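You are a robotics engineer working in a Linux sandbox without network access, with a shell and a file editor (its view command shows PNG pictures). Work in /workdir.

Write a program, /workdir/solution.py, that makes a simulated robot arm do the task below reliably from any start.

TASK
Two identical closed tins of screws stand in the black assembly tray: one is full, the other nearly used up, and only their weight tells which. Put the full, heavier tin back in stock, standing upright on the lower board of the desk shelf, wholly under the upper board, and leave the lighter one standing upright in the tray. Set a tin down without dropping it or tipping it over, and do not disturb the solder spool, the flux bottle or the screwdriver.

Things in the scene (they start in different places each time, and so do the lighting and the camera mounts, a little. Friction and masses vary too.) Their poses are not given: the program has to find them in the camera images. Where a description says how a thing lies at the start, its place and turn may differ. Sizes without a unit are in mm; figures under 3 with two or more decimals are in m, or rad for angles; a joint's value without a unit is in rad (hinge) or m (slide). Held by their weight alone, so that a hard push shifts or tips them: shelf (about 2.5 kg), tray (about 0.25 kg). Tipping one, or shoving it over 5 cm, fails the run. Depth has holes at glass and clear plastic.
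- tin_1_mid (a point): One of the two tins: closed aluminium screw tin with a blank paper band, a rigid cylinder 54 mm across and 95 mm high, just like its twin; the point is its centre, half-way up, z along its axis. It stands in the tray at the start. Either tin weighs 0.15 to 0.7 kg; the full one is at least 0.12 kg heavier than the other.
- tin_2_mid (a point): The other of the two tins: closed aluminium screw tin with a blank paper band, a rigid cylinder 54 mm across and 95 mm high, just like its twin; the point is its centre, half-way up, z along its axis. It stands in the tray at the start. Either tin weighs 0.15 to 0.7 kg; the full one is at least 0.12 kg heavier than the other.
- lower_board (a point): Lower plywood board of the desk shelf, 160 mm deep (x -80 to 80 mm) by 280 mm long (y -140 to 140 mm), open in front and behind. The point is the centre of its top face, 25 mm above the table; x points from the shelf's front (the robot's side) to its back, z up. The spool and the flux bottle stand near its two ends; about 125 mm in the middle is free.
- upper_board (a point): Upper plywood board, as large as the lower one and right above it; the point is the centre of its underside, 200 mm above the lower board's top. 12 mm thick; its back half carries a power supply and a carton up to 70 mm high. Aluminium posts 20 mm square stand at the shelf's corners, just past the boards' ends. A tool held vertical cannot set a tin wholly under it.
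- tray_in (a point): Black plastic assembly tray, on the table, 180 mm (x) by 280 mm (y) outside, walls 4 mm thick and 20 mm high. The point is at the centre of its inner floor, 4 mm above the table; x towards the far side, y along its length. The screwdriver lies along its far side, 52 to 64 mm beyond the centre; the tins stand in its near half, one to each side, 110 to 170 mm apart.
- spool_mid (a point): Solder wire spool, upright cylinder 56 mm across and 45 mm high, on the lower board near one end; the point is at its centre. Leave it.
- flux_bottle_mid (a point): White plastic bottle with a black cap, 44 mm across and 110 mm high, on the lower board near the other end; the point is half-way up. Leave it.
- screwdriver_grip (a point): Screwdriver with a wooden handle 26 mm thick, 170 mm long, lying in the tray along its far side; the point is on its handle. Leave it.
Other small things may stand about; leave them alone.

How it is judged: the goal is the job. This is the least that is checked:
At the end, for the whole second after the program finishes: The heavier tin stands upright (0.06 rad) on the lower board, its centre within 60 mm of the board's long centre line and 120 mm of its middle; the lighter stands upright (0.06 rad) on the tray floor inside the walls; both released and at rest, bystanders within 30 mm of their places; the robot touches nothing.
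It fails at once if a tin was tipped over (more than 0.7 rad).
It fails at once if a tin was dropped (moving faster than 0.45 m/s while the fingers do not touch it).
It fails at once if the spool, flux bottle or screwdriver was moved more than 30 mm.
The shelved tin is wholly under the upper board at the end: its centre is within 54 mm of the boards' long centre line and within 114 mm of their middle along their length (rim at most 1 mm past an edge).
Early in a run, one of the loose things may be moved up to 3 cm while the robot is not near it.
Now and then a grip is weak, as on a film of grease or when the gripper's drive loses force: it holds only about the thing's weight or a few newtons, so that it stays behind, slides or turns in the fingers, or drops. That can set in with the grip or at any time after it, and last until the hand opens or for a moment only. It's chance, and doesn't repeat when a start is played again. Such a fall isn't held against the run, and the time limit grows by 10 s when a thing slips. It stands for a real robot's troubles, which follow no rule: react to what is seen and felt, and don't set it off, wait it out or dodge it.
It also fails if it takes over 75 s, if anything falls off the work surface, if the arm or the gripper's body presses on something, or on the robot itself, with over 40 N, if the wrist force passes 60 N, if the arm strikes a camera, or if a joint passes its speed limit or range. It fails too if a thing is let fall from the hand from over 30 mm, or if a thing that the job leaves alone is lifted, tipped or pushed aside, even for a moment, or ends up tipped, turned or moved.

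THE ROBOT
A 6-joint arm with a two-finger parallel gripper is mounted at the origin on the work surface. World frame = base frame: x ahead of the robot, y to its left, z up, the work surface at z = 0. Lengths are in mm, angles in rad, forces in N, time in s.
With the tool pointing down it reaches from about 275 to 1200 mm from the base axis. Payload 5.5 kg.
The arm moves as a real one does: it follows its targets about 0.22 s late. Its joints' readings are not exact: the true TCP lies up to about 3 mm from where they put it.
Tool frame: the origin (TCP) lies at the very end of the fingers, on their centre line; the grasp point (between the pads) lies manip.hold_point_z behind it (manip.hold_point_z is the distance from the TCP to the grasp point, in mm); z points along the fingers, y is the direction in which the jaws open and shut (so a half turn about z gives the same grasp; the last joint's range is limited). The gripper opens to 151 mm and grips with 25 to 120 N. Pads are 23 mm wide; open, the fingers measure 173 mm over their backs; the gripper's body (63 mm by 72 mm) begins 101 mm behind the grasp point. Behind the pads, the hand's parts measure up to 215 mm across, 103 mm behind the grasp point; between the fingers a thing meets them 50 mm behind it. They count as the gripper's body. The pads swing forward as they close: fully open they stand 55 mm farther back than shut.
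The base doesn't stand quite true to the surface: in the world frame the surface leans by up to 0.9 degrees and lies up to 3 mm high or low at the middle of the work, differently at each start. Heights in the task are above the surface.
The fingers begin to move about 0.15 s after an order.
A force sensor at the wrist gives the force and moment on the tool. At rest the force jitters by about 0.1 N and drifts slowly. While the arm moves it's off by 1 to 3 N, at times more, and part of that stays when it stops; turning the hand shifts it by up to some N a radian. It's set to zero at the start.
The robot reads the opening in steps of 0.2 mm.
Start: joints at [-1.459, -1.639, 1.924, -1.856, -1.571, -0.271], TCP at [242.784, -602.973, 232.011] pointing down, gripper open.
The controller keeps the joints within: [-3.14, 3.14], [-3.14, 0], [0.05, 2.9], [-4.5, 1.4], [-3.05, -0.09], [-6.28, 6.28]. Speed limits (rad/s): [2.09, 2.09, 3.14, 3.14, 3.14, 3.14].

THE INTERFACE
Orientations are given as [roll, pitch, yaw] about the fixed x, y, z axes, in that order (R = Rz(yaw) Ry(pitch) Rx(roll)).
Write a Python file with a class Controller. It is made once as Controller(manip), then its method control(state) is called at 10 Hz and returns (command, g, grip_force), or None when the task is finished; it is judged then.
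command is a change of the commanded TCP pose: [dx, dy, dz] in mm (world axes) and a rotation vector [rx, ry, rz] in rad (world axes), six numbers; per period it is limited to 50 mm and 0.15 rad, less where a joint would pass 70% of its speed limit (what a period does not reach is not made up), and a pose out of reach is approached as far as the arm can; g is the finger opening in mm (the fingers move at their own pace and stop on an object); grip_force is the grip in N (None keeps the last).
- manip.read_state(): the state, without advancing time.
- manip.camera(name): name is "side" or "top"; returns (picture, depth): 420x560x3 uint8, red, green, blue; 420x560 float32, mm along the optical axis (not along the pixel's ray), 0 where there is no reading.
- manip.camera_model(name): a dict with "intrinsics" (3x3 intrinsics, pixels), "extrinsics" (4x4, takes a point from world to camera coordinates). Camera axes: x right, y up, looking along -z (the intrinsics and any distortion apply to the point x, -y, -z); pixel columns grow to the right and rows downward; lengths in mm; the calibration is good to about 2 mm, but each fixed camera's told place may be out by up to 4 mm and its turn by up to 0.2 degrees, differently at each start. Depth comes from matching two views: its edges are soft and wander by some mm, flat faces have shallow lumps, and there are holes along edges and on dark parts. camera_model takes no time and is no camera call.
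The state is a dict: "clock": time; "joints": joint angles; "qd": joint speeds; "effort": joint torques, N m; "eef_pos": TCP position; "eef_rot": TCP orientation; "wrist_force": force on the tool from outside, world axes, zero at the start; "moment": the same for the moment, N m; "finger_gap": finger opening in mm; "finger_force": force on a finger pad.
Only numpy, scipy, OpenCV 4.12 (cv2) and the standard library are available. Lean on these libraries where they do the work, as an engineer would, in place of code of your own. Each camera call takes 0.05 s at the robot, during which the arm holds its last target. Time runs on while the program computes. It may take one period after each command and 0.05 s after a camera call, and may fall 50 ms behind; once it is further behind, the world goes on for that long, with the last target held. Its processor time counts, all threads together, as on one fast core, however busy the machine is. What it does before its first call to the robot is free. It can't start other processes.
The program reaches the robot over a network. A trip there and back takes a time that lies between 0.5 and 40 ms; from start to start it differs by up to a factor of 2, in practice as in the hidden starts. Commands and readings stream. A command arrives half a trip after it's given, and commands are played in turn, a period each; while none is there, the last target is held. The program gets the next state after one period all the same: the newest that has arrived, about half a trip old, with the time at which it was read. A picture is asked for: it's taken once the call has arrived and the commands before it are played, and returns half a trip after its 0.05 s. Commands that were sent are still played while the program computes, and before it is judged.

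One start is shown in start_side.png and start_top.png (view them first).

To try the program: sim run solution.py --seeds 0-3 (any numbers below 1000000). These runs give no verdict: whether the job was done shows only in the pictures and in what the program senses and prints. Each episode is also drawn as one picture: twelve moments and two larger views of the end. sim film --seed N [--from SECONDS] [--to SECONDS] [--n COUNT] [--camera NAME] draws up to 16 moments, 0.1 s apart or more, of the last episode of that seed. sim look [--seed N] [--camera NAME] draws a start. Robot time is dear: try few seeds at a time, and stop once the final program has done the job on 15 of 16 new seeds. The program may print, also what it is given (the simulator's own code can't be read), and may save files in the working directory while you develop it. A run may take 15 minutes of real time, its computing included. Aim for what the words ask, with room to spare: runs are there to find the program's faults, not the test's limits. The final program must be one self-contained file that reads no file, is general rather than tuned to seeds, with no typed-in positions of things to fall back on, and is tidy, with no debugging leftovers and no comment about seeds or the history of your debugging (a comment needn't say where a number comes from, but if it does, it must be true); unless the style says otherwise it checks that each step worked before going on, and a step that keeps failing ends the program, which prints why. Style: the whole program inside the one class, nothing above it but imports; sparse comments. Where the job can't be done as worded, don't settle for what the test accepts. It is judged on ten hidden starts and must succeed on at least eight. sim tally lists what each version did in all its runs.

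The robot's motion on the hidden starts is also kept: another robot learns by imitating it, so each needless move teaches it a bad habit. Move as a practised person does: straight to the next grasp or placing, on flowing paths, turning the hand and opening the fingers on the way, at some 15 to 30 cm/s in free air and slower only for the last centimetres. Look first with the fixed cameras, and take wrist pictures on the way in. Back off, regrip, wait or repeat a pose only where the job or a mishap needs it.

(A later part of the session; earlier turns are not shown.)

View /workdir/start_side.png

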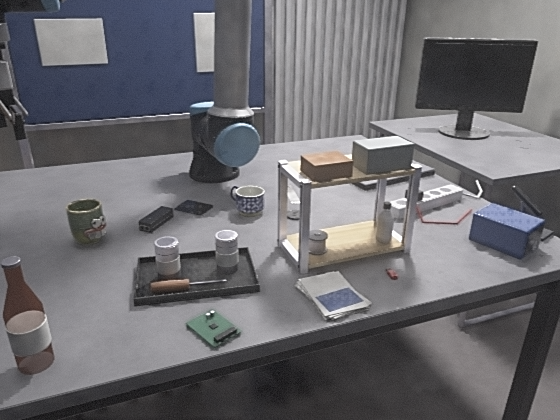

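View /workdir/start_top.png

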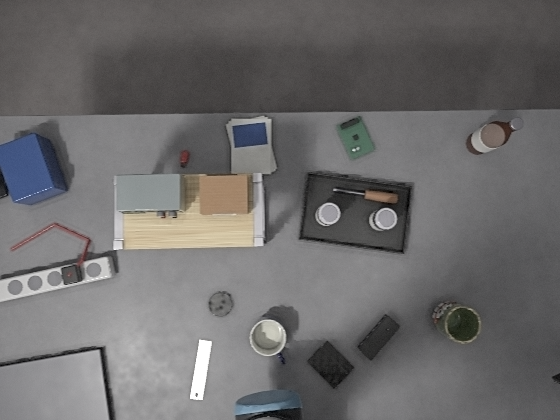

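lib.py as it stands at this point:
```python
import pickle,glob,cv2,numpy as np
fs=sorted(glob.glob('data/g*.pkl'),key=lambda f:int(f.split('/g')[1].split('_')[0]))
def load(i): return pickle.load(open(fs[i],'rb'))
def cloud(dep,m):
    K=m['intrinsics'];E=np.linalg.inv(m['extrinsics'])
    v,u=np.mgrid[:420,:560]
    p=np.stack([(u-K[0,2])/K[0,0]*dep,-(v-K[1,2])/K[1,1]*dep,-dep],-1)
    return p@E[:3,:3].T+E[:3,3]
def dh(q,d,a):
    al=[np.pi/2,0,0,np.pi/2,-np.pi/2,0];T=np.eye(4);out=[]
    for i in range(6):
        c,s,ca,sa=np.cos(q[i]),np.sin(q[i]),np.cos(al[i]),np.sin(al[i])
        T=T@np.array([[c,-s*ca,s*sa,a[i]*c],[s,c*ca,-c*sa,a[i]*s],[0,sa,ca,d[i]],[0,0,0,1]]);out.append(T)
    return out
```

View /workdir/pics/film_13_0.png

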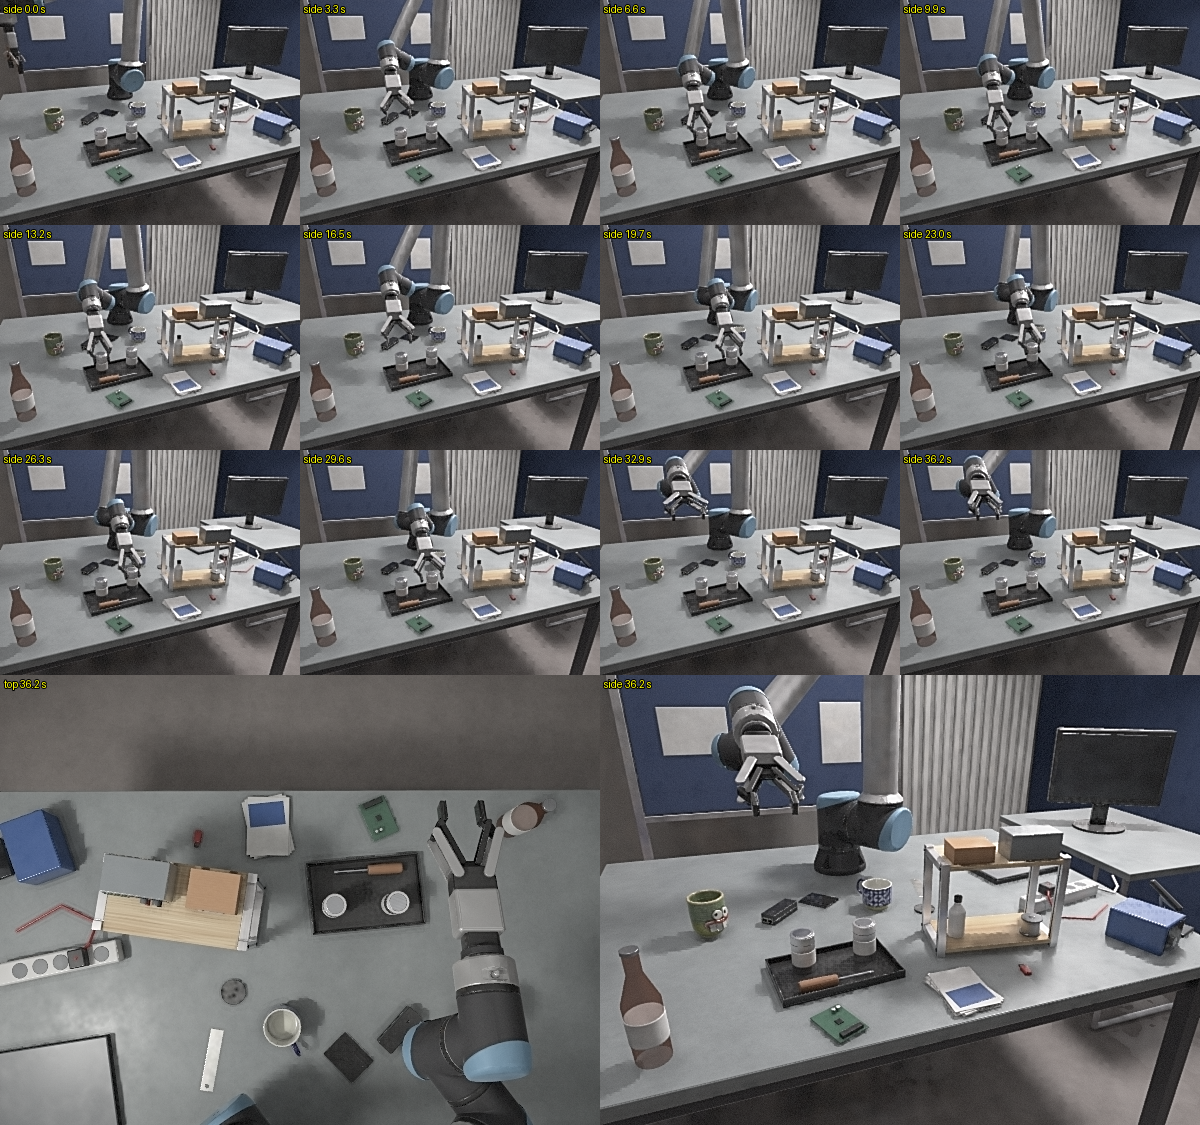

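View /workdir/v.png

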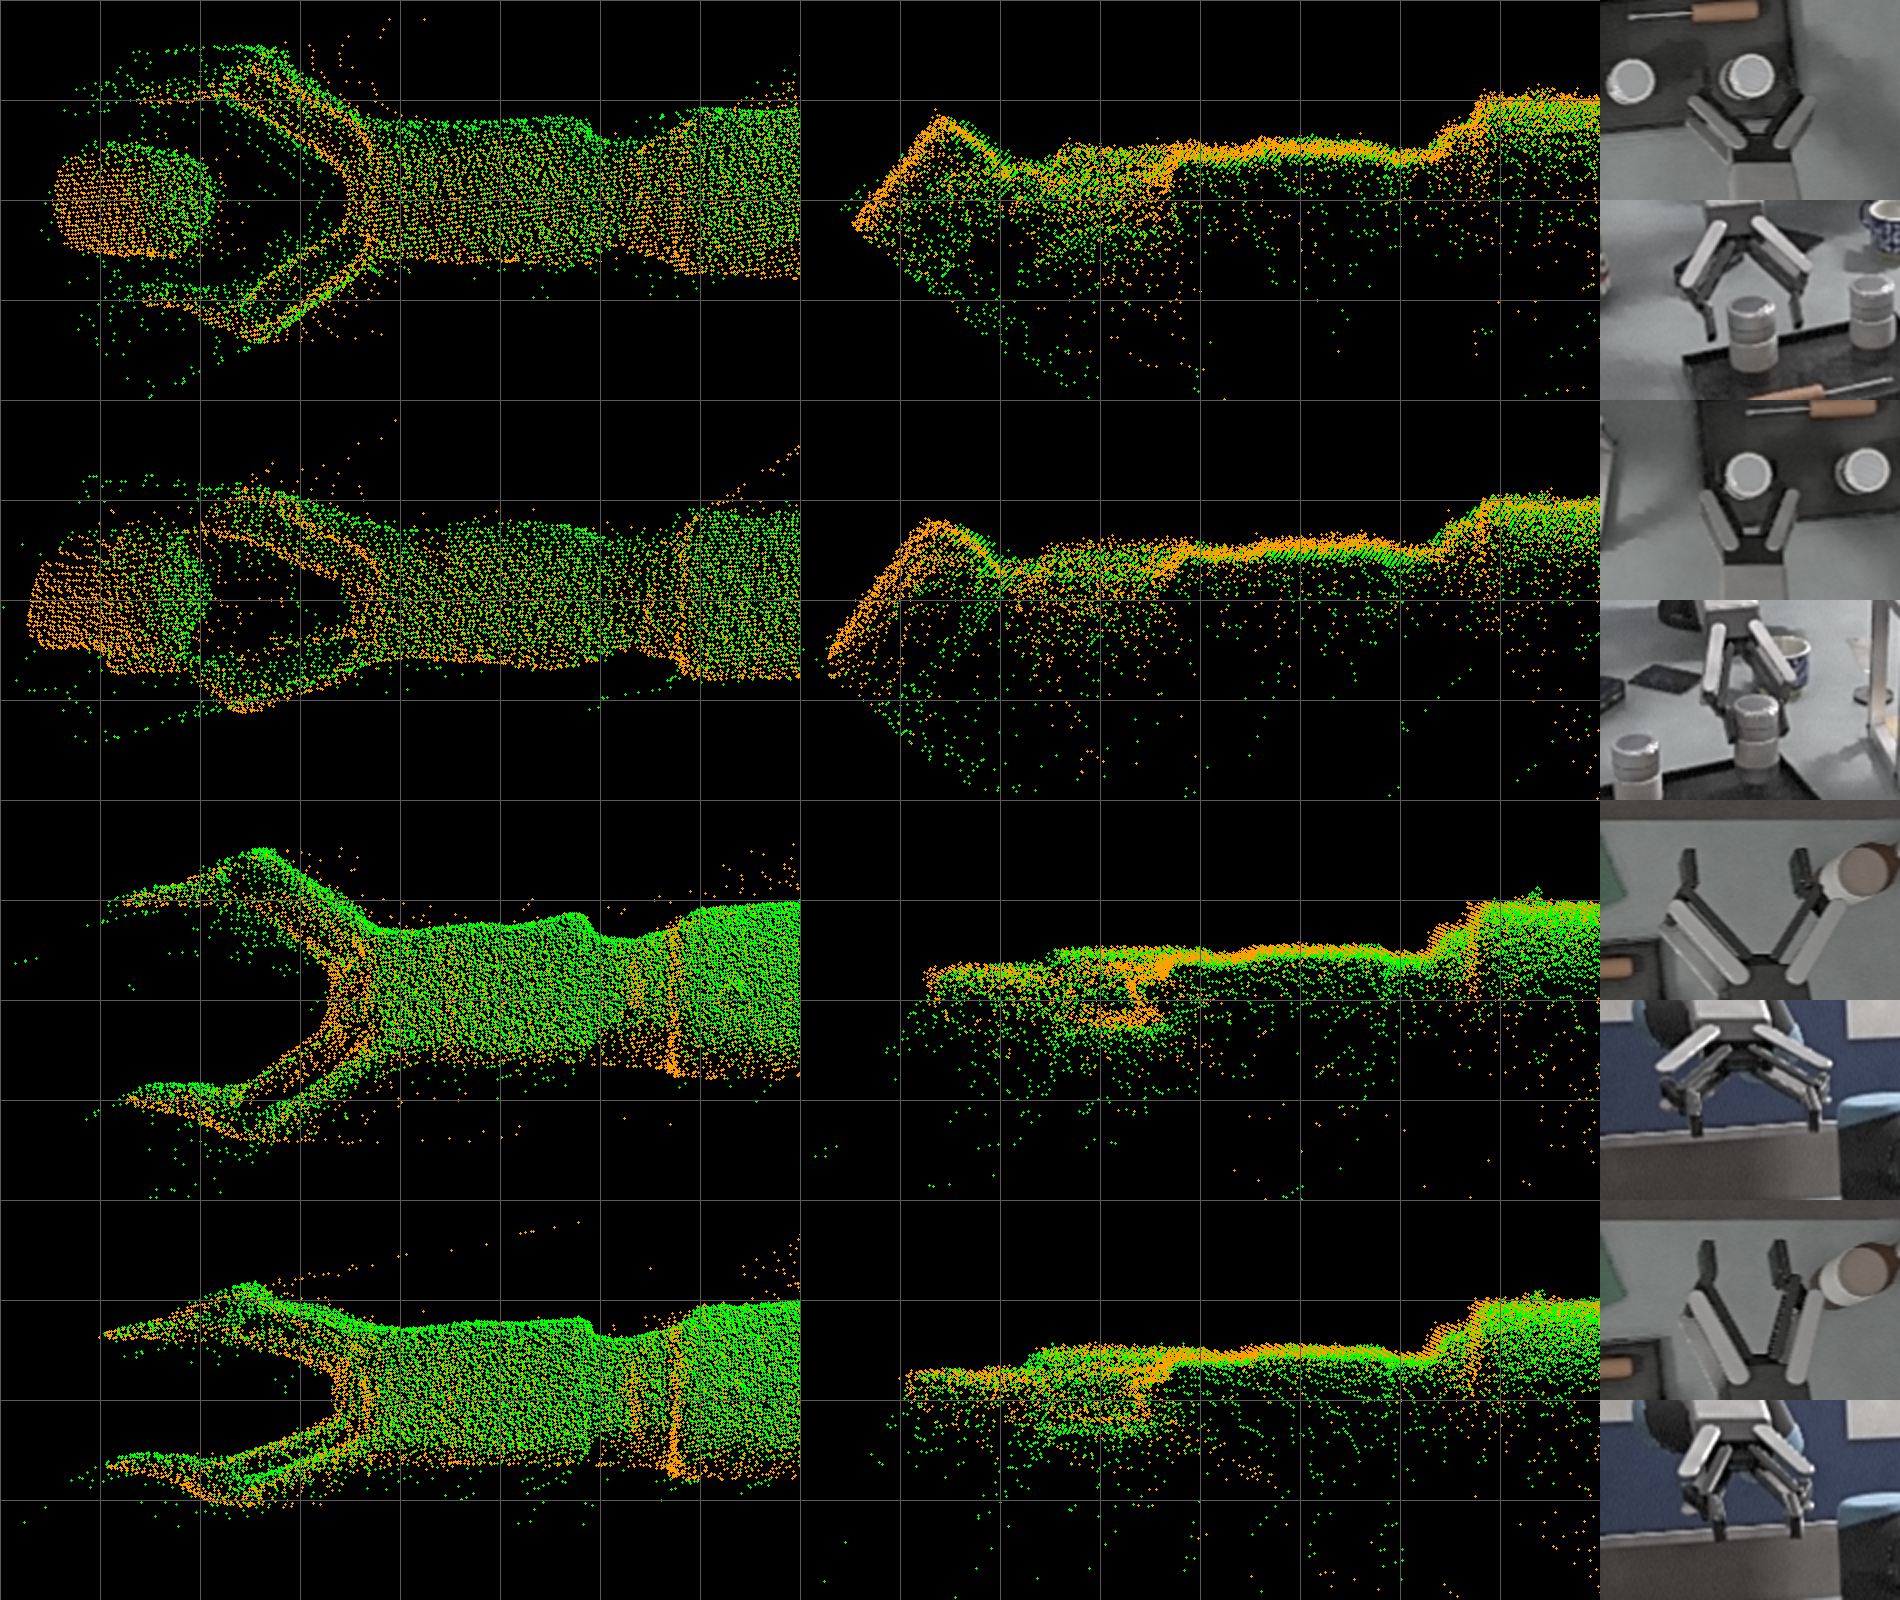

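```bash
cd /workdir; cat > solution.py <<'E'
import cv2
import numpy as np
from scipy.interpolate import BSpline
from scipy.optimize import least_squares
from scipy.spatial.distance import cdist
from scipy.spatial.transform import Rotation


class Controller:
    """Weighs the tins in a slanted side grip and shelves the heavier one.

    Geometry is in the table frame (z = 0 on the surface). A hand pose is
    [x, y, z, heading, dip]: the point between the pads, and the direction of the
    fingers. An obstacle is [x, y, yaw, half x, half y, corner radius, bottom, top].
    """

    class Failure(Exception):
        pass

    DT = 0.1
    TIN_R, TIN_H = 27.0, 95.0
    TRAY_Z, BOARD_Z, ROOF_Z = 4.0, 25.0, 225.0
    SURELY_FULL = (0.7 - 0.12) * 9.81 + 0.35
    DIP = np.radians(40)
    GRIP_Z = 60.0       # pads above the tin's base
    CARRY_Z = 38.0      # tin's base above the table
    SHELF_X = -28.0     # tin's place along the board's depth
    LEVER = 0.28        # m, wrist moment per newton held at DIP
    OPEN, SHUT, FORCE = 90.0, 40.0, 32.0
    MARGIN = 22.0
    TRIES = 4

    def __init__(self, manip):
        self.manip = manip
        self.pad = manip.hold_point_z + 3.0
        self.table_rot, self.table_pos = Rotation.identity(), np.zeros(3)
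        self.rays = {}
        self.gap = 151.0
        self.tare = 0.0
        self.script = self.run()

    def control(self, state):
        self.state = state
        try:
            return next(self.script), self.gap, self.FORCE
        except StopIteration:
            return None
        except self.Failure as reason:
            print(f"Stopped: {reason}")
            return None

    # ---- the job ----

    def run(self):
        self.survey()
        self.cmd = self.measured()
        first, second = np.argsort([np.linalg.norm(t[:2] - self.cmd[:2]) for t in self.tins])
        full = first
        weight, pull = yield from self.pick(first)
        if min(weight, pull) < self.SURELY_FULL:
            yield from self.put_back(first)
            other, _ = yield from self.pick(second)
            print(f"Weights: {weight:.2f} N and {other:.2f} N")
            if other > weight:
                full = second
            else:
                yield from self.put_back(second)
                yield from self.pick(first, weigh=False)
        else:
            print(f"Weight: {weight:.2f} N, which only the full tin can have")
        yield from self.shelve(full)
        print("Done")

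    def pick(self, i, weigh=True):
        for _ in range(self.TRIES):
            yield from self.reach(i)
            if not (yield from self.close()):
                print("Missed the tin")
                yield from self.release()
                continue
            base = self.tins[i][2]
            self.hang = self.cmd[2] - base
            self.route = self.plan_carry(i)
            yield from self.follow(self.line(self.route[0]), 120)
            yield from self.settle(2.0)
            weight = yield from self.weigh(4 if weigh else 1)
            sag = self.sag()
            print("DBG weigh", weight, sag)
            if abs(sag) < 6 and weight[0] > 1.0:
                self.weight = weight[0]
                return weight
            print("The tin slipped on lifting")
            yield from self.release()
        raise self.Failure("could not get a firm hold of a tin")

    def put_back(self, i):
        yield from self.set_down(self.tins[i][2], 1.5)
        yield from self.release()

    def shelve(self, i):
        yield from self.follow(self.route, 180, guard=self.lost)
        yield from self.set_down(self.BOARD_Z, 5)
        yield from self.release(80)
        self.tins[i] = np.r_[self.cmd[:2], self.BOARD_Z]
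        yield from self.follow(self.plan_retreat(), 160)
        yield from self.settle(3.0)

    def reach(self, i):
        for _ in range(self.TRIES):
            spacing = np.linalg.norm((self.tins[0] - self.tins[1])[:2])
            opening = float(np.clip(spacing - 14, 68, self.OPEN))
            path = self.plan_reach(i, opening)
            self.gap = opening
            planned = self.tins[i].copy()
            looked = False

            def moved():
                nonlocal looked
                if looked or np.linalg.norm(self.cmd[:3] - path[-1, :3]) > 130:
                    return False
                looked = True
                before = np.array(self.tins)
                self.update_tins()
                print("DBG look", (np.array(self.tins) - before).round(1).tolist())
                return np.linalg.norm(np.array(self.tins) - before, axis=1).max() > 6

            if (yield from self.follow(path, 270, guard=moved)):
                return
            print("A tin has moved")
        raise self.Failure("the tins keep moving")

    def close(self):
        yield from self.settle(4.0)
        self.gap = self.SHUT
        free = []
        for _ in range(15):
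            yield self.step(self.cmd)
            if self.state["finger_force"] > 5 or self.state["finger_gap"] < 2 * self.TIN_R + 3:
                break
            free.append(self.load())
        yield self.step(self.cmd)
        self.tare = np.mean(free[-3:], axis=0)
        return abs(self.state["finger_gap"] - 2 * self.TIN_R) < 5

    def release(self, opening=None):
        self.gap = opening or self.OPEN
        for _ in range(15):
            yield self.step(self.cmd)
            if self.state["finger_gap"] > 2 * self.TIN_R + 10:
                return
        raise self.Failure("the fingers do not open")

    def set_down(self, floor, doubt):
        goal = self.cmd.copy()
        goal[2] = floor + self.hang + doubt
        yield from self.follow(self.line(goal), 90, guard=self.lost)
        while not self.lost():
            if self.cmd[2] < floor + self.hang - 12:
                raise self.Failure("felt no surface under the tin")
            yield self.step(self.cmd - [0, 0, 0.8, 0, 0])
        print("DBG touch", self.measured()[2] - floor - self.hang)
        yield self.step(np.r_[self.cmd[:2], self.measured()[2], self.cmd[3:]])

    # ---- touch ----

    def load(self):
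        """Downward load on the hand in N: from the moment about the jaw axis, and from the force."""
        jaw = Rotation.from_euler("xyz", self.state["eef_rot"]).apply([0, -1, 0])
        return np.array([self.state["moment"] @ jaw / self.LEVER, -self.state["wrist_force"][2]])

    def weigh(self, count):
        samples = []
        for _ in range(count):
            yield self.step(self.cmd)
            samples.append(self.load() - self.tare)
        return np.mean(samples, axis=0)

    def lost(self):
        return (self.load() - self.tare)[0] < 0.4 * self.weight

    # ---- motion ----

    def tcp(self, pose):
        rot = self.table_rot * Rotation.from_euler("xyz", [np.pi, pose[4] - np.pi / 2, pose[3]])
        return self.table_pos + self.table_rot.apply(pose[:3]) + rot.apply([0, 0, self.pad]), rot

    def measured(self):
        rot = Rotation.from_euler("xyz", self.state["eef_rot"])
        point = self.state["eef_pos"] - rot.apply([0, 0, self.pad]) - self.table_pos
        axes = (self.table_rot.inv() * rot).as_matrix()
        heading = np.arctan2(axes[0, 1], -axes[1, 1])
        dip = np.arctan2(-axes[2, 2], axes[2, 0])
        return np.r_[self.table_rot.inv().apply(point), heading, dip]

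    def step(self, pose):
        pos, rot = self.tcp(pose)
        delta = np.r_[pos - self.sent[0], (rot * self.sent[1].inv()).as_rotvec()]
        self.cmd, self.sent = np.array(pose), (pos, rot)
        return delta

    def line(self, goal):
        return np.linspace(self.cmd, goal, 30)

    def follow(self, path, speed, guard=None):
        """Runs along the path within speed and acceleration limits; False if the guard stopped it."""
        d = np.diff(path, axis=0)
        swing = np.abs(np.diff(np.unwrap(self.arm(path)[0])))
        ds = np.max([np.linalg.norm(d[:, :3], axis=1), speed * np.hypot(d[:, 3], d[:, 4]) / 0.9,
                     speed * swing / 0.9, np.full(len(d), 1e-3)], axis=0)
        s = np.r_[0, np.cumsum(ds)]
        v = np.minimum(speed, np.sqrt(np.minimum(2 * 550 * s, 2 * 330 * (s[-1] - s))))
        t = np.r_[0, np.cumsum(2 * ds / (v[1:] + v[:-1]))]
        for now in np.linspace(0, t[-1], int(np.ceil(t[-1] / self.DT)) + 1)[1:]:
            yield self.step([np.interp(now, t, column) for column in path.T])
            if guard and guard():
                return False
        return True

    def settle(self, tolerance):
        for _ in range(15):
            if np.linalg.norm((self.measured() - self.cmd)[:3]) < tolerance:
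                return
            yield self.step(self.cmd)
        raise self.Failure("the arm does not reach its target")

    # ---- planning ----

    @staticmethod
    def axes(poses):
        c, s, dip = np.cos(poses[..., 3]), np.sin(poses[..., 3]), poses[..., 4]
        return (np.stack([c * np.cos(dip), s * np.cos(dip), -np.sin(dip)], -1),
                np.stack([-s, c, 0 * c], -1))

    def arm(self, poses):
        """Base angle, the wrist's distance from the base axis, and the span shoulder to wrist (UR10e)."""
        along, _ = self.axes(poses)
        wrist = poses[..., :3] - (399 - self.pad) * along
        radius = np.hypot(wrist[..., 0], wrist[..., 1])
        base = np.arctan2(wrist[..., 1], wrist[..., 0]) - np.arcsin(174 / np.maximum(radius, 180))
        side = np.stack([-np.sin(base), np.cos(base), 0 * base], -1)
        link = np.cross(along, side)
        joint = wrist - 120 * link / np.linalg.norm(link, axis=-1, keepdims=True)
        ahead = joint[..., 0] * np.cos(base) + joint[..., 1] * np.sin(base)
        return base, radius, np.hypot(np.maximum(ahead, 0), joint[..., 2] - 181)

    def spheres(self, poses, gap, holding=False):
        """Centres and radii of spheres that cover the hand, the wrist and a held tin."""
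        half = [(-6, gap / 2 + 4, 14), (22, gap / 2 + 7, 16), (58, gap / 2 + 10, 24),
                (90, gap / 4 + 18, 26), (125, 12, 32), (160, 12, 32), (198, 12, 32)]
        rows = [(back, sign * y, 0, r) for back, y, r in half for sign in (1, -1)]
        rows += [(255, 0, 0, 52), (315, 0, 0, 55), (380, 0, 0, 70)]
        if holding:
            rows += [(0, 0, -45, self.TIN_R), (0, 0, 15, self.TIN_R)]
        back, y, z, radii = np.array(rows, float).T
        along, across = self.axes(poses)
        centres = (poses[..., None, :3] - back[:, None] * along[..., None, :]
                   + y[:, None] * across[..., None, :])
        centres[..., 2] += z
        return centres, radii

    @staticmethod
    def distance(points, obstacles):
        x, y, yaw, hx, hy, r, z0, z1 = np.asarray(obstacles, points.dtype).T[(...,) + (None,) * (points.ndim - 1)]
        dx, dy = points[..., 0] - x, points[..., 1] - y
        u = np.abs(dx * np.cos(yaw) + dy * np.sin(yaw)) - (hx - r)
        v = np.abs(dy * np.cos(yaw) - dx * np.sin(yaw)) - (hy - r)

        def corner(a, b):
            return np.sqrt(np.maximum(a, 0) ** 2 + np.maximum(b, 0) ** 2) + np.minimum(np.maximum(a, b), 0)

        return corner(corner(u, v) - r, np.maximum(z0 - points[..., 2], points[..., 2] - z1)).min(0)

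    def on_shelf(self, x, y):
        c, s = np.cos(self.shelf[2]), np.sin(self.shelf[2])
        return self.shelf[:2] + [c * x - s * y, s * x + c * y]

    def fixtures(self):
        yaw, roof = self.shelf[2], self.ROOF_Z
        boxes = [[*self.on_shelf(0, 0), yaw, 80, 160, 0, roof, roof + 12],
                 [*self.on_shelf(35, 0), yaw, 45, 140, 0, roof, roof + 82]]
        boxes += [[*self.on_shelf(0, y), yaw, 80, 10, 0, -99, roof] for y in (-150, 150)]
        boxes += [[*xy, 0, 28, 28, 28, -99, self.BOARD_Z + 110] for xy in self.stock]
        return boxes + self.clutter

    def tin_box(self, i, shrink=0.0):
        x, y, base = self.tins[i]
        r = self.TIN_R - shrink
        return [x, y, 0, r, r, r, -99, base + self.TIN_H - shrink]

    def plan(self, head, goal, tail, obstacles, gap, holding=False, facing=None):
        """Smooth spline through free space from the head poses to the goal.

        The tail lists (back, up) offsets from the goal that shape the last stretch.
        The final heading is free, and is drawn to facing where that is given.
        """
        head, tail = np.array(head), np.array(tail, float)
        dims = [0, 1, 3] if holding else [0, 1, 2, 3, 4]
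        scale = np.array([1, 1, 1, 170, 170.0])
        free = 4 if holding else 3
        count = len(head) + free + len(tail)
        knots = np.r_[0, 0, 0, np.linspace(0, 1, count - 2), 1, 1, 1]
        coarse, fine = (BSpline.design_matrix(np.linspace(0, 1, n), knots, 3).toarray() for n in (30, 120))

        def controls(x):
            end = np.tile(goal, (len(x), len(tail), 1))
            heading = x[:, -1:] / scale[3]
            end[..., 0] -= tail[:, 0] * np.cos(heading)
            end[..., 1] -= tail[:, 0] * np.sin(heading)
            end[..., 2] += tail[:, 1]
            end[..., 3] = heading
            middle = np.tile(head[-1], (len(x), free, 1))
            middle[..., dims] = x[:, :-1].reshape(len(x), free, -1) / scale[dims]
            return np.concatenate([np.tile(head, (len(x), 1, 1)), middle, end], 1)

        def slack(poses):
            centres, radii = self.spheres(poses, gap, holding)
            clear = self.distance(centres.astype(np.float32), obstacles) - radii
            _, radius, span = self.arm(poses)
            limits = [(radius - 222) / 2, span - 180, poses[..., 2] - 35]
            return np.concatenate([clear, np.stack(limits, -1)], -1)

        def residuals(x):
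            points = controls(x)
            scaled = points * scale
            parts = [0.16 * np.diff(scaled, 1, 1), 0.12 * np.diff(scaled, 2, 1),
                     np.maximum(self.MARGIN - slack(coarse @ points), 0)]
            if facing is not None:
                parts.append(0.12 * (x[:, -1] - facing * scale[3]))
            return np.hstack([p.reshape(len(x), -1) for p in parts])

        def jacobian(x):
            r = residuals(np.vstack([x, x + 0.5 * np.eye(len(x))]))
            return (r[1:] - r[0]).T / 0.5

        guesses = []
        share = np.arange(1, free + 1)[:, None] / (free + 1)
        for turn in (-0.5, 0, 0.5):
            end = controls(np.r_[np.zeros(free * len(dims)), (goal[3] + turn) * scale[3]][None])[0, -len(tail)]
            for back in (0, 70, 140):
                for swing in (-0.7, 0, 0.7):
                    bow = np.array([-back, 0, 0.4 * back, swing, 0.003 * back])
                    middle = head[-1] + share * (end - head[-1]) + np.sqrt(np.sin(np.pi * share)) * bow
                    guesses.append(np.r_[(middle * scale)[:, dims].ravel(), end[3] * scale[3]])
        guesses = np.array(guesses)
        best, best_slack = None, -np.inf
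        for x in guesses[np.argsort((residuals(guesses) ** 2).sum(1))[:5]]:
            x = least_squares(lambda v: residuals(v[None])[0], x, jacobian, method="lm",
                              x_scale=1.0, ftol=5e-3, max_nfev=25).x
            path = fine @ controls(x[None])[0]
            room = slack(path).min(1)
            if room.min() > best_slack:
                best, best_slack = path, room.min()
            if best_slack > min(12, room[0] - 4):
                break
        self.dbg = best_slack
        if best_slack < min(2, room[0] - 2):
            raise self.Failure("found no clear path")
        return best

    def behind(self, back, up):
        return self.cmd + [-back * np.cos(self.cmd[3]), -back * np.sin(self.cmd[3]), up, 0, 0]

    def plan_reach(self, i, opening):
        tin = self.tins[i]
        goal = np.r_[tin[:2], tin[2] + self.GRIP_Z, np.arctan2(tin[1], tin[0]) / 2, self.DIP]
        head = [self.cmd]
        if np.linalg.norm(self.tins[1 - i][:2] - self.cmd[:2]) < 30:
            head += [self.behind(15, 25), self.behind(30, 55)]
        obstacles = self.fixtures() + [self.tin_box(0, 10), self.tin_box(1, 10)]
        obstacles[i - 1 if i else -1] = obstacles[i - 1 if i else -1]
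        if len(head) == 1:
            obstacles.append(self.tin_box(1 - i))
        return self.plan(head, goal, [(35, 60), (18, 28), (0, 0)], obstacles, opening, facing=goal[3])

    def plan_carry(self, i):
        start = np.r_[self.cmd[:2], self.CARRY_Z + self.hang, self.cmd[3:]]
        goal = np.r_[self.on_shelf(self.SHELF_X, self.slot), start[2], self.shelf[2], self.DIP]
        obstacles = self.fixtures() + [self.tin_box(1 - i)]
        return self.plan([start], goal, [(25, 0), (0, -5)], obstacles, 2 * self.TIN_R, True, goal[3])

    def plan_retreat(self):
        return self.line(self.behind(50, 36))

    # ---- sight ----

    def cloud(self, name):
        """Points in the table frame, NaN where there is no reading."""
        _, depth = self.manip.camera(name)
        if name not in self.rays:
            model = self.manip.camera_model(name)
            k, pose = model["intrinsics"], np.linalg.inv(model["extrinsics"])
            v, u = np.indices(depth.shape)
            rays = np.dstack([(u - k[0, 2]) / k[0, 0], (k[1, 2] - v) / k[1, 1], -np.ones(depth.shape)])
            self.rays[name] = (rays.astype(np.float32), pose)
        rays, pose = self.rays[name]
        to_table = self.table_rot.inv().as_matrix()
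        matrix = np.c_[to_table @ pose[:3, :3], to_table @ (pose[:3, 3] - self.table_pos)]
        return cv2.transform(rays * np.where(depth > 0, depth, np.nan)[..., None], matrix)

    @staticmethod
    def blobs(points, mask, least):
        mask = cv2.morphologyEx(mask.astype(np.uint8), cv2.MORPH_OPEN, np.ones((2, 2), np.uint8))
        count, labels, stats, _ = cv2.connectedComponentsWithStats(mask)
        for k in np.flatnonzero(stats[1:, 4] >= least) + 1:
            x, y, w, h = stats[k, :4]
            blob = points[y:y + h, x:x + w][labels[y:y + h, x:x + w] == k]
            yield blob[np.isfinite(blob[:, 2])]

    @staticmethod
    def rectangle(points):
        """Centre, yaw within 45 degrees of x, and half sizes of the tightest rectangle."""
        (x, y), size, angle = cv2.minAreaRect(np.ascontiguousarray(points[:, :2], np.float32))
        turns = round(angle / 90)
        return np.array([x, y, np.radians(angle - 90 * turns), size[turns % 2] / 2, size[1 - turns % 2] / 2])

    def survey(self):
        points = self.cloud("top")
        sample = points[::4, ::4].reshape(-1, 3)
        sample = sample[(np.abs(sample[:, 2]) < 25) & (np.hypot(sample[:, 0], sample[:, 1]) < 1000)]
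        design, plane = np.c_[sample[:, :2], np.ones(len(sample))], np.zeros(3)
        for band in (20, 10, 6, 5):
            flat = np.abs(sample[:, 2] - design @ plane) < band
            plane = np.linalg.lstsq(design[flat], sample[flat, 2], rcond=None)[0]
        self.table_rot = Rotation.from_rotvec([plane[1], -plane[0], 0])
        self.table_pos = np.array([0, 0, plane[2]])
        self.sent = (np.array(self.state["eef_pos"]), Rotation.from_euler("xyz", self.state["eef_rot"]))
        points = (points - self.table_pos) @ self.table_rot.as_matrix()

        for _ in range(self.TRIES):
            self.shelf, lids = self.find_shelf(points), self.find_lids(points, self.TRAY_Z)
            pairs = [(a, b) for k, a in enumerate(lids) for b in lids[:k] if 70 < np.linalg.norm(a - b) < 210]
            if self.shelf is not None and len(pairs) == 1:
                break
            points = self.cloud("top")
        else:
            raise self.Failure("cannot find the shelf and the two tins")
        self.tins = [np.r_[lid[:2], self.TRAY_Z] for lid in pairs[0]]

        height = points[..., 2]
        own = [[*self.shelf, 105, 185, 0, -99, 400], [0, 0, 0, 260, 260, 260, -99, 999],
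               self.tin_box(0, -10), self.tin_box(1, -10)]
        self.clutter = []
        for blob in self.blobs(points, (height > 32) & (height < 200), 40):
            blob = blob[self.distance(blob, own) > 0]
            if len(blob) >= 40 and np.hypot(*blob[:, :2].T).min() < 750:
                box = self.rectangle(blob)
                self.clutter.append([*box, box[3:].min() / 2, -99, np.percentile(blob[:, 2], 98) + 5])
        self.find_stock(self.cloud("side"))

    def find_shelf(self, points):
        height = points[..., 2]
        for blob in self.blobs(points, (height > self.ROOF_Z) & (height < self.ROOF_Z + 100), 3000):
            box = self.rectangle(blob)
            if abs(box[3] - 80) < 8 and abs(box[4] - 161) < 10:
                return box[:3]
        return None

    def find_lids(self, points, base):
        lids = []
        for blob in self.blobs(points, np.abs(points[..., 2] - base - self.TIN_H) < 12, 150):
            centre = blob.mean(0)
            spread = np.sqrt(np.linalg.eigvalsh(np.cov(blob[:, :2].T)))
            middle = blob[np.linalg.norm(blob[:, :2] - centre[:2], axis=1) < 14]
            if spread[0] > 9.5 and spread[1] < 16 and len(middle) > 50:
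                lids.append(np.r_[centre[:2], np.median(middle[:, 2])])
        return lids

    def find_stock(self, points):
        """The spool and the bottle, and the middle of the gap between them."""
        points = points[np.abs(points[..., 2] - self.BOARD_Z - 27) < 13]
        c, s = np.cos(self.shelf[2]), np.sin(self.shelf[2])
        local = (points[:, :2] - self.shelf[:2]) @ [[c, -s], [s, c]]
        self.stock, edges = [], []
        for sign in (-1, 1):
            face = points[(np.abs(local[:, 0]) < 90) & (np.abs(sign * local[:, 1] - 84) < 46), :2]
            if len(face) < 25:
                raise self.Failure("cannot see the spool and the bottle")
            face = np.median(face, axis=0)
            away = face - self.rays["side"][1][:2, 3]
            self.stock.append(face + 16 * away / np.linalg.norm(away))
            edges.append((self.stock[-1] - self.shelf[:2]) @ [-s, c])
        self.slot = np.mean(edges)

    def update_tins(self):
        for lid in self.find_lids(self.cloud("top"), self.TRAY_Z):
            for tin in self.tins:
                if np.linalg.norm(lid[:2] - tin[:2]) < 40:
                    tin[:2] = lid[:2]

    def sag(self):
        """How far the held tin's lid is below where the grip put it."""
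        points = self.cloud("top")
        pose = self.measured()
        points = points[np.abs(points[..., 0] - pose[0]) < 14]
        points = points[np.abs(points[:, 1] - pose[1]) < 14]
        if len(points) < 20:
            return np.inf
        return pose[2] - self.hang + self.TIN_H - np.median(points[:, 2])
E
cat > off.py <<'E'
import os; os.environ['OMP_NUM_THREADS']=os.environ['OPENBLAS_NUM_THREADS']='1'
from lib import *
import time,sys
from solution import Controller
np.set_printoptions(precision=2,suppress=True,linewidth=200)
class M:
    hold_point_z=18.
    def __init__(s,d): s.d=d;s.k=0
    def camera(s,n): s.k+=1;return s.d[n][s.k%3]
    def camera_model(s,n): return s.d[n+'_m']
def mk(i):
    d=load(i);c=Controller(M(d));c.state=d['st'];t=time.time();c.survey();c.t=time.time()-t;c.cmd=c.measured();return c
if __name__=='__main__':
  for i in range(12):
    c=mk(i);print(i,'%.3f'%c.t,c.shelf,np.array(c.tins)[:,:2].ravel(),'slot %.0f'%c.slot,np.array(c.stock).ravel(),len(c.clutter))
    if i==0: print(np.array(c.clutter),c.cmd)
    a,b=np.argsort([np.linalg.norm(t[:2]-c.cmd[:2]) for t in c.tins]);o=''
    for k in(a,b,a):
        t=time.time();p=c.plan_reach(k,90);o+=' | reach %.2fs cl%.0f psi%.2f'%(time.time()-t,c.dbg,p[-1,3]);c.cmd=p[-1];c.hang=60
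        t=time.time();p=c.plan_carry(k);o+=' carry %.2fs cl%.0f psi%.2f'%(time.time()-t,c.dbg,p[-1,3])
    print(o)
E
python3 off.py
```

```text
0 0.080 [657.95 242.3   -0.15] [ 654.54 -103.73  661.35 -248.86] slot -4 [663.76 137.04 710.66 331.47] 5
[[ 524.78  568.54    0.23   30.53  148.29   15.27  -99.     75.11]
 [ 387.88 -463.86   -0.42   46.98   72.98   23.49  -99.    105.92]
 [ 401.58   31.87    0.22   12.93   36.82    6.47  -99.     65.04]
 [ 338.24   26.65   -0.01   43.41   45.54   21.71  -99.     65.91]
 [ 263.8    31.14    0.16    7.78   64.04    3.89  -99.    215.17]] [ 242.99 -600.5   253.85   -1.19    1.56]
 | reach 0.02s cl18 psi-0.28 carry 0.04s cl19 psi-0.32 | reach 0.03s cl18 psi-0.08 carry 0.03s cl19 psi-0.23 | reach 0.02s cl18 psi-0.22 carry 0.04s cl17 psi-0.26
1 0.050 [694.28 191.72  -0.12] [ 629.6  -231.58  665.38 -110.72] slot 1 [710.35  95.44 739.27 283.41] 4
 | reach 0.02s cl18 psi-0.28 carry 0.03s cl19 psi-0.21 | reach 0.02s cl18 psi-0.09 carry 0.04s cl19 psi-0.22 | reach 0.03s cl18 psi-0.21 carry 0.04s cl18 psi-0.26
2 0.080 [ 612.04 -164.32    0.02] [601.66 142.41 609.78 283.73] slot 12 [ 643.99 -248.24  625.58  -55.89] 5
 | reach 0.03s cl18 psi-0.14 carry 0.03s cl19 psi-0.58 | reach 0.02s cl18 psi0.16 carry 0.03s cl18 psi0.24 | reach 0.02s cl18 psi0.02 carry 0.04s cl19 psi-0.58
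3 0.046 [ 593.2  -178.61    0.14] [561.25 145.26 582.18 281.24] slot -1 [ 650.06 -272.83  601.82  -78.25] 5
 | reach 0.03s cl18 psi-0.19 carry 0.07s cl13 psi0.26 | reach 0.02s cl18 psi0.14 carry 0.19s cl12 psi0.18 | reach 0.04s cl18 psi-0.15 carry 0.07s cl13 psi0.26
4 0.074 [659.62 217.53  -0.12] [ 644.28 -286.94  647.02 -156.33] slot 4 [679.32 122.19 700.96 313.12] 6
 | reach 0.02s cl18 psi-0.30 carry 0.04s cl16 psi-0.27 | reach 0.03s cl18 psi-0.12 carry 0.05s cl19 psi-0.23 | reach 0.02s cl18 psi-0.24 carry 0.03s cl17 psi-0.27
5 0.101 [608.11 161.75  -0.03] [ 604.44 -292.72  627.11 -157.72] slot 2 [650.62  68.8  634.48 255.96] 4
 | reach 0.03s cl18 psi-0.34 carry 0.05s cl19 psi-0.36 | reach 0.04s cl18 psi-0.13 carry 0.06s cl19 psi-0.34 | reach 0.04s cl18 psi-0.26 carry 0.05s cl19 psi-0.32
6 0.048 [ 631.47 -257.02   -0.08] [592.52 150.99 584.16 282.85] slot 6 [ 652.15 -348.87  672.78 -157.68] 4
 | reach 0.03s cl18 psi0.58 carry 0.04s cl21 psi0.03 | reach 0.03s cl18 psi0.42 carry 0.05s cl15 psi0.22 | reach 0.04s cl18 psi-0.00 carry 0.05s cl19 psi-0.59
7 0.069 [ 680.64 -224.92   -0.07] [610.89 113.41 648.9  224.82] slot 9 [ 718.62 -313.1   726.91 -123.7 ] 5
 | reach 0.03s cl18 psi-0.04 carry 0.06s cl20 psi-0.44 | reach 0.03s cl18 psi-0.04 carry 0.04s cl17 psi-0.47 | reach 0.04s cl18 psi-0.01 carry 0.05s cl20 psi-0.44
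8 0.090 [643.63 232.17   0.1 ] [ 603.3  -315.58  612.49 -178.13] slot -3 [677.63 141.78 666.47 322.14] 6
 | reach 0.02s cl18 psi-0.36 carry 0.04s cl18 psi0.63 | reach 0.03s cl18 psi-0.15 carry 0.05s cl19 psi0.62 | reach 0.03s cl18 psi-0.28 carry 0.04s cl18 psi0.62
9 0.110 [ 628.02 -207.83    0.08] [596.79 316.71 614.89 188.83] slot 7 [ 670.42 -292.04  644.28 -104.89] 5
 | reach 0.03s cl18 psi0.11 carry 0.06s cl18 psi0.16 | reach 0.04s cl18 psi0.26 carry 0.05s cl16 psi0.28 | reach 0.05s cl18 psi0.12 carry 0.05s cl18 psi0.16
10 0.102 [679.39 228.61  -0.09] [ 574.16 -173.97  609.85 -309.39] slot 5 [704.12 131.88 729.06 329.06] 5
 | reach 0.03s cl18 psi-0.24 carry 0.05s cl16 psi0.48 | reach 0.06s cl18 psi0.07 carry 0.05s cl20 psi0.48 | reach 0.03s cl18 psi-0.19 carry 0.05s cl16 psi0.48
11 0.101 [606.81 138.49  -0.14] [ 622.22 -283.46  649.61 -158.04] slot -5 [627.79  30.71 661.17 226.37] 4
 | reach 0.03s cl18 psi-0.32 carry 0.02s cl15 psi-0.40 | reach 0.02s cl18 psi-0.13 carry 0.07s cl15 psi-0.40 | reach 0.03s cl18 psi-0.25 carry 0.03s cl15 psi-0.40
```

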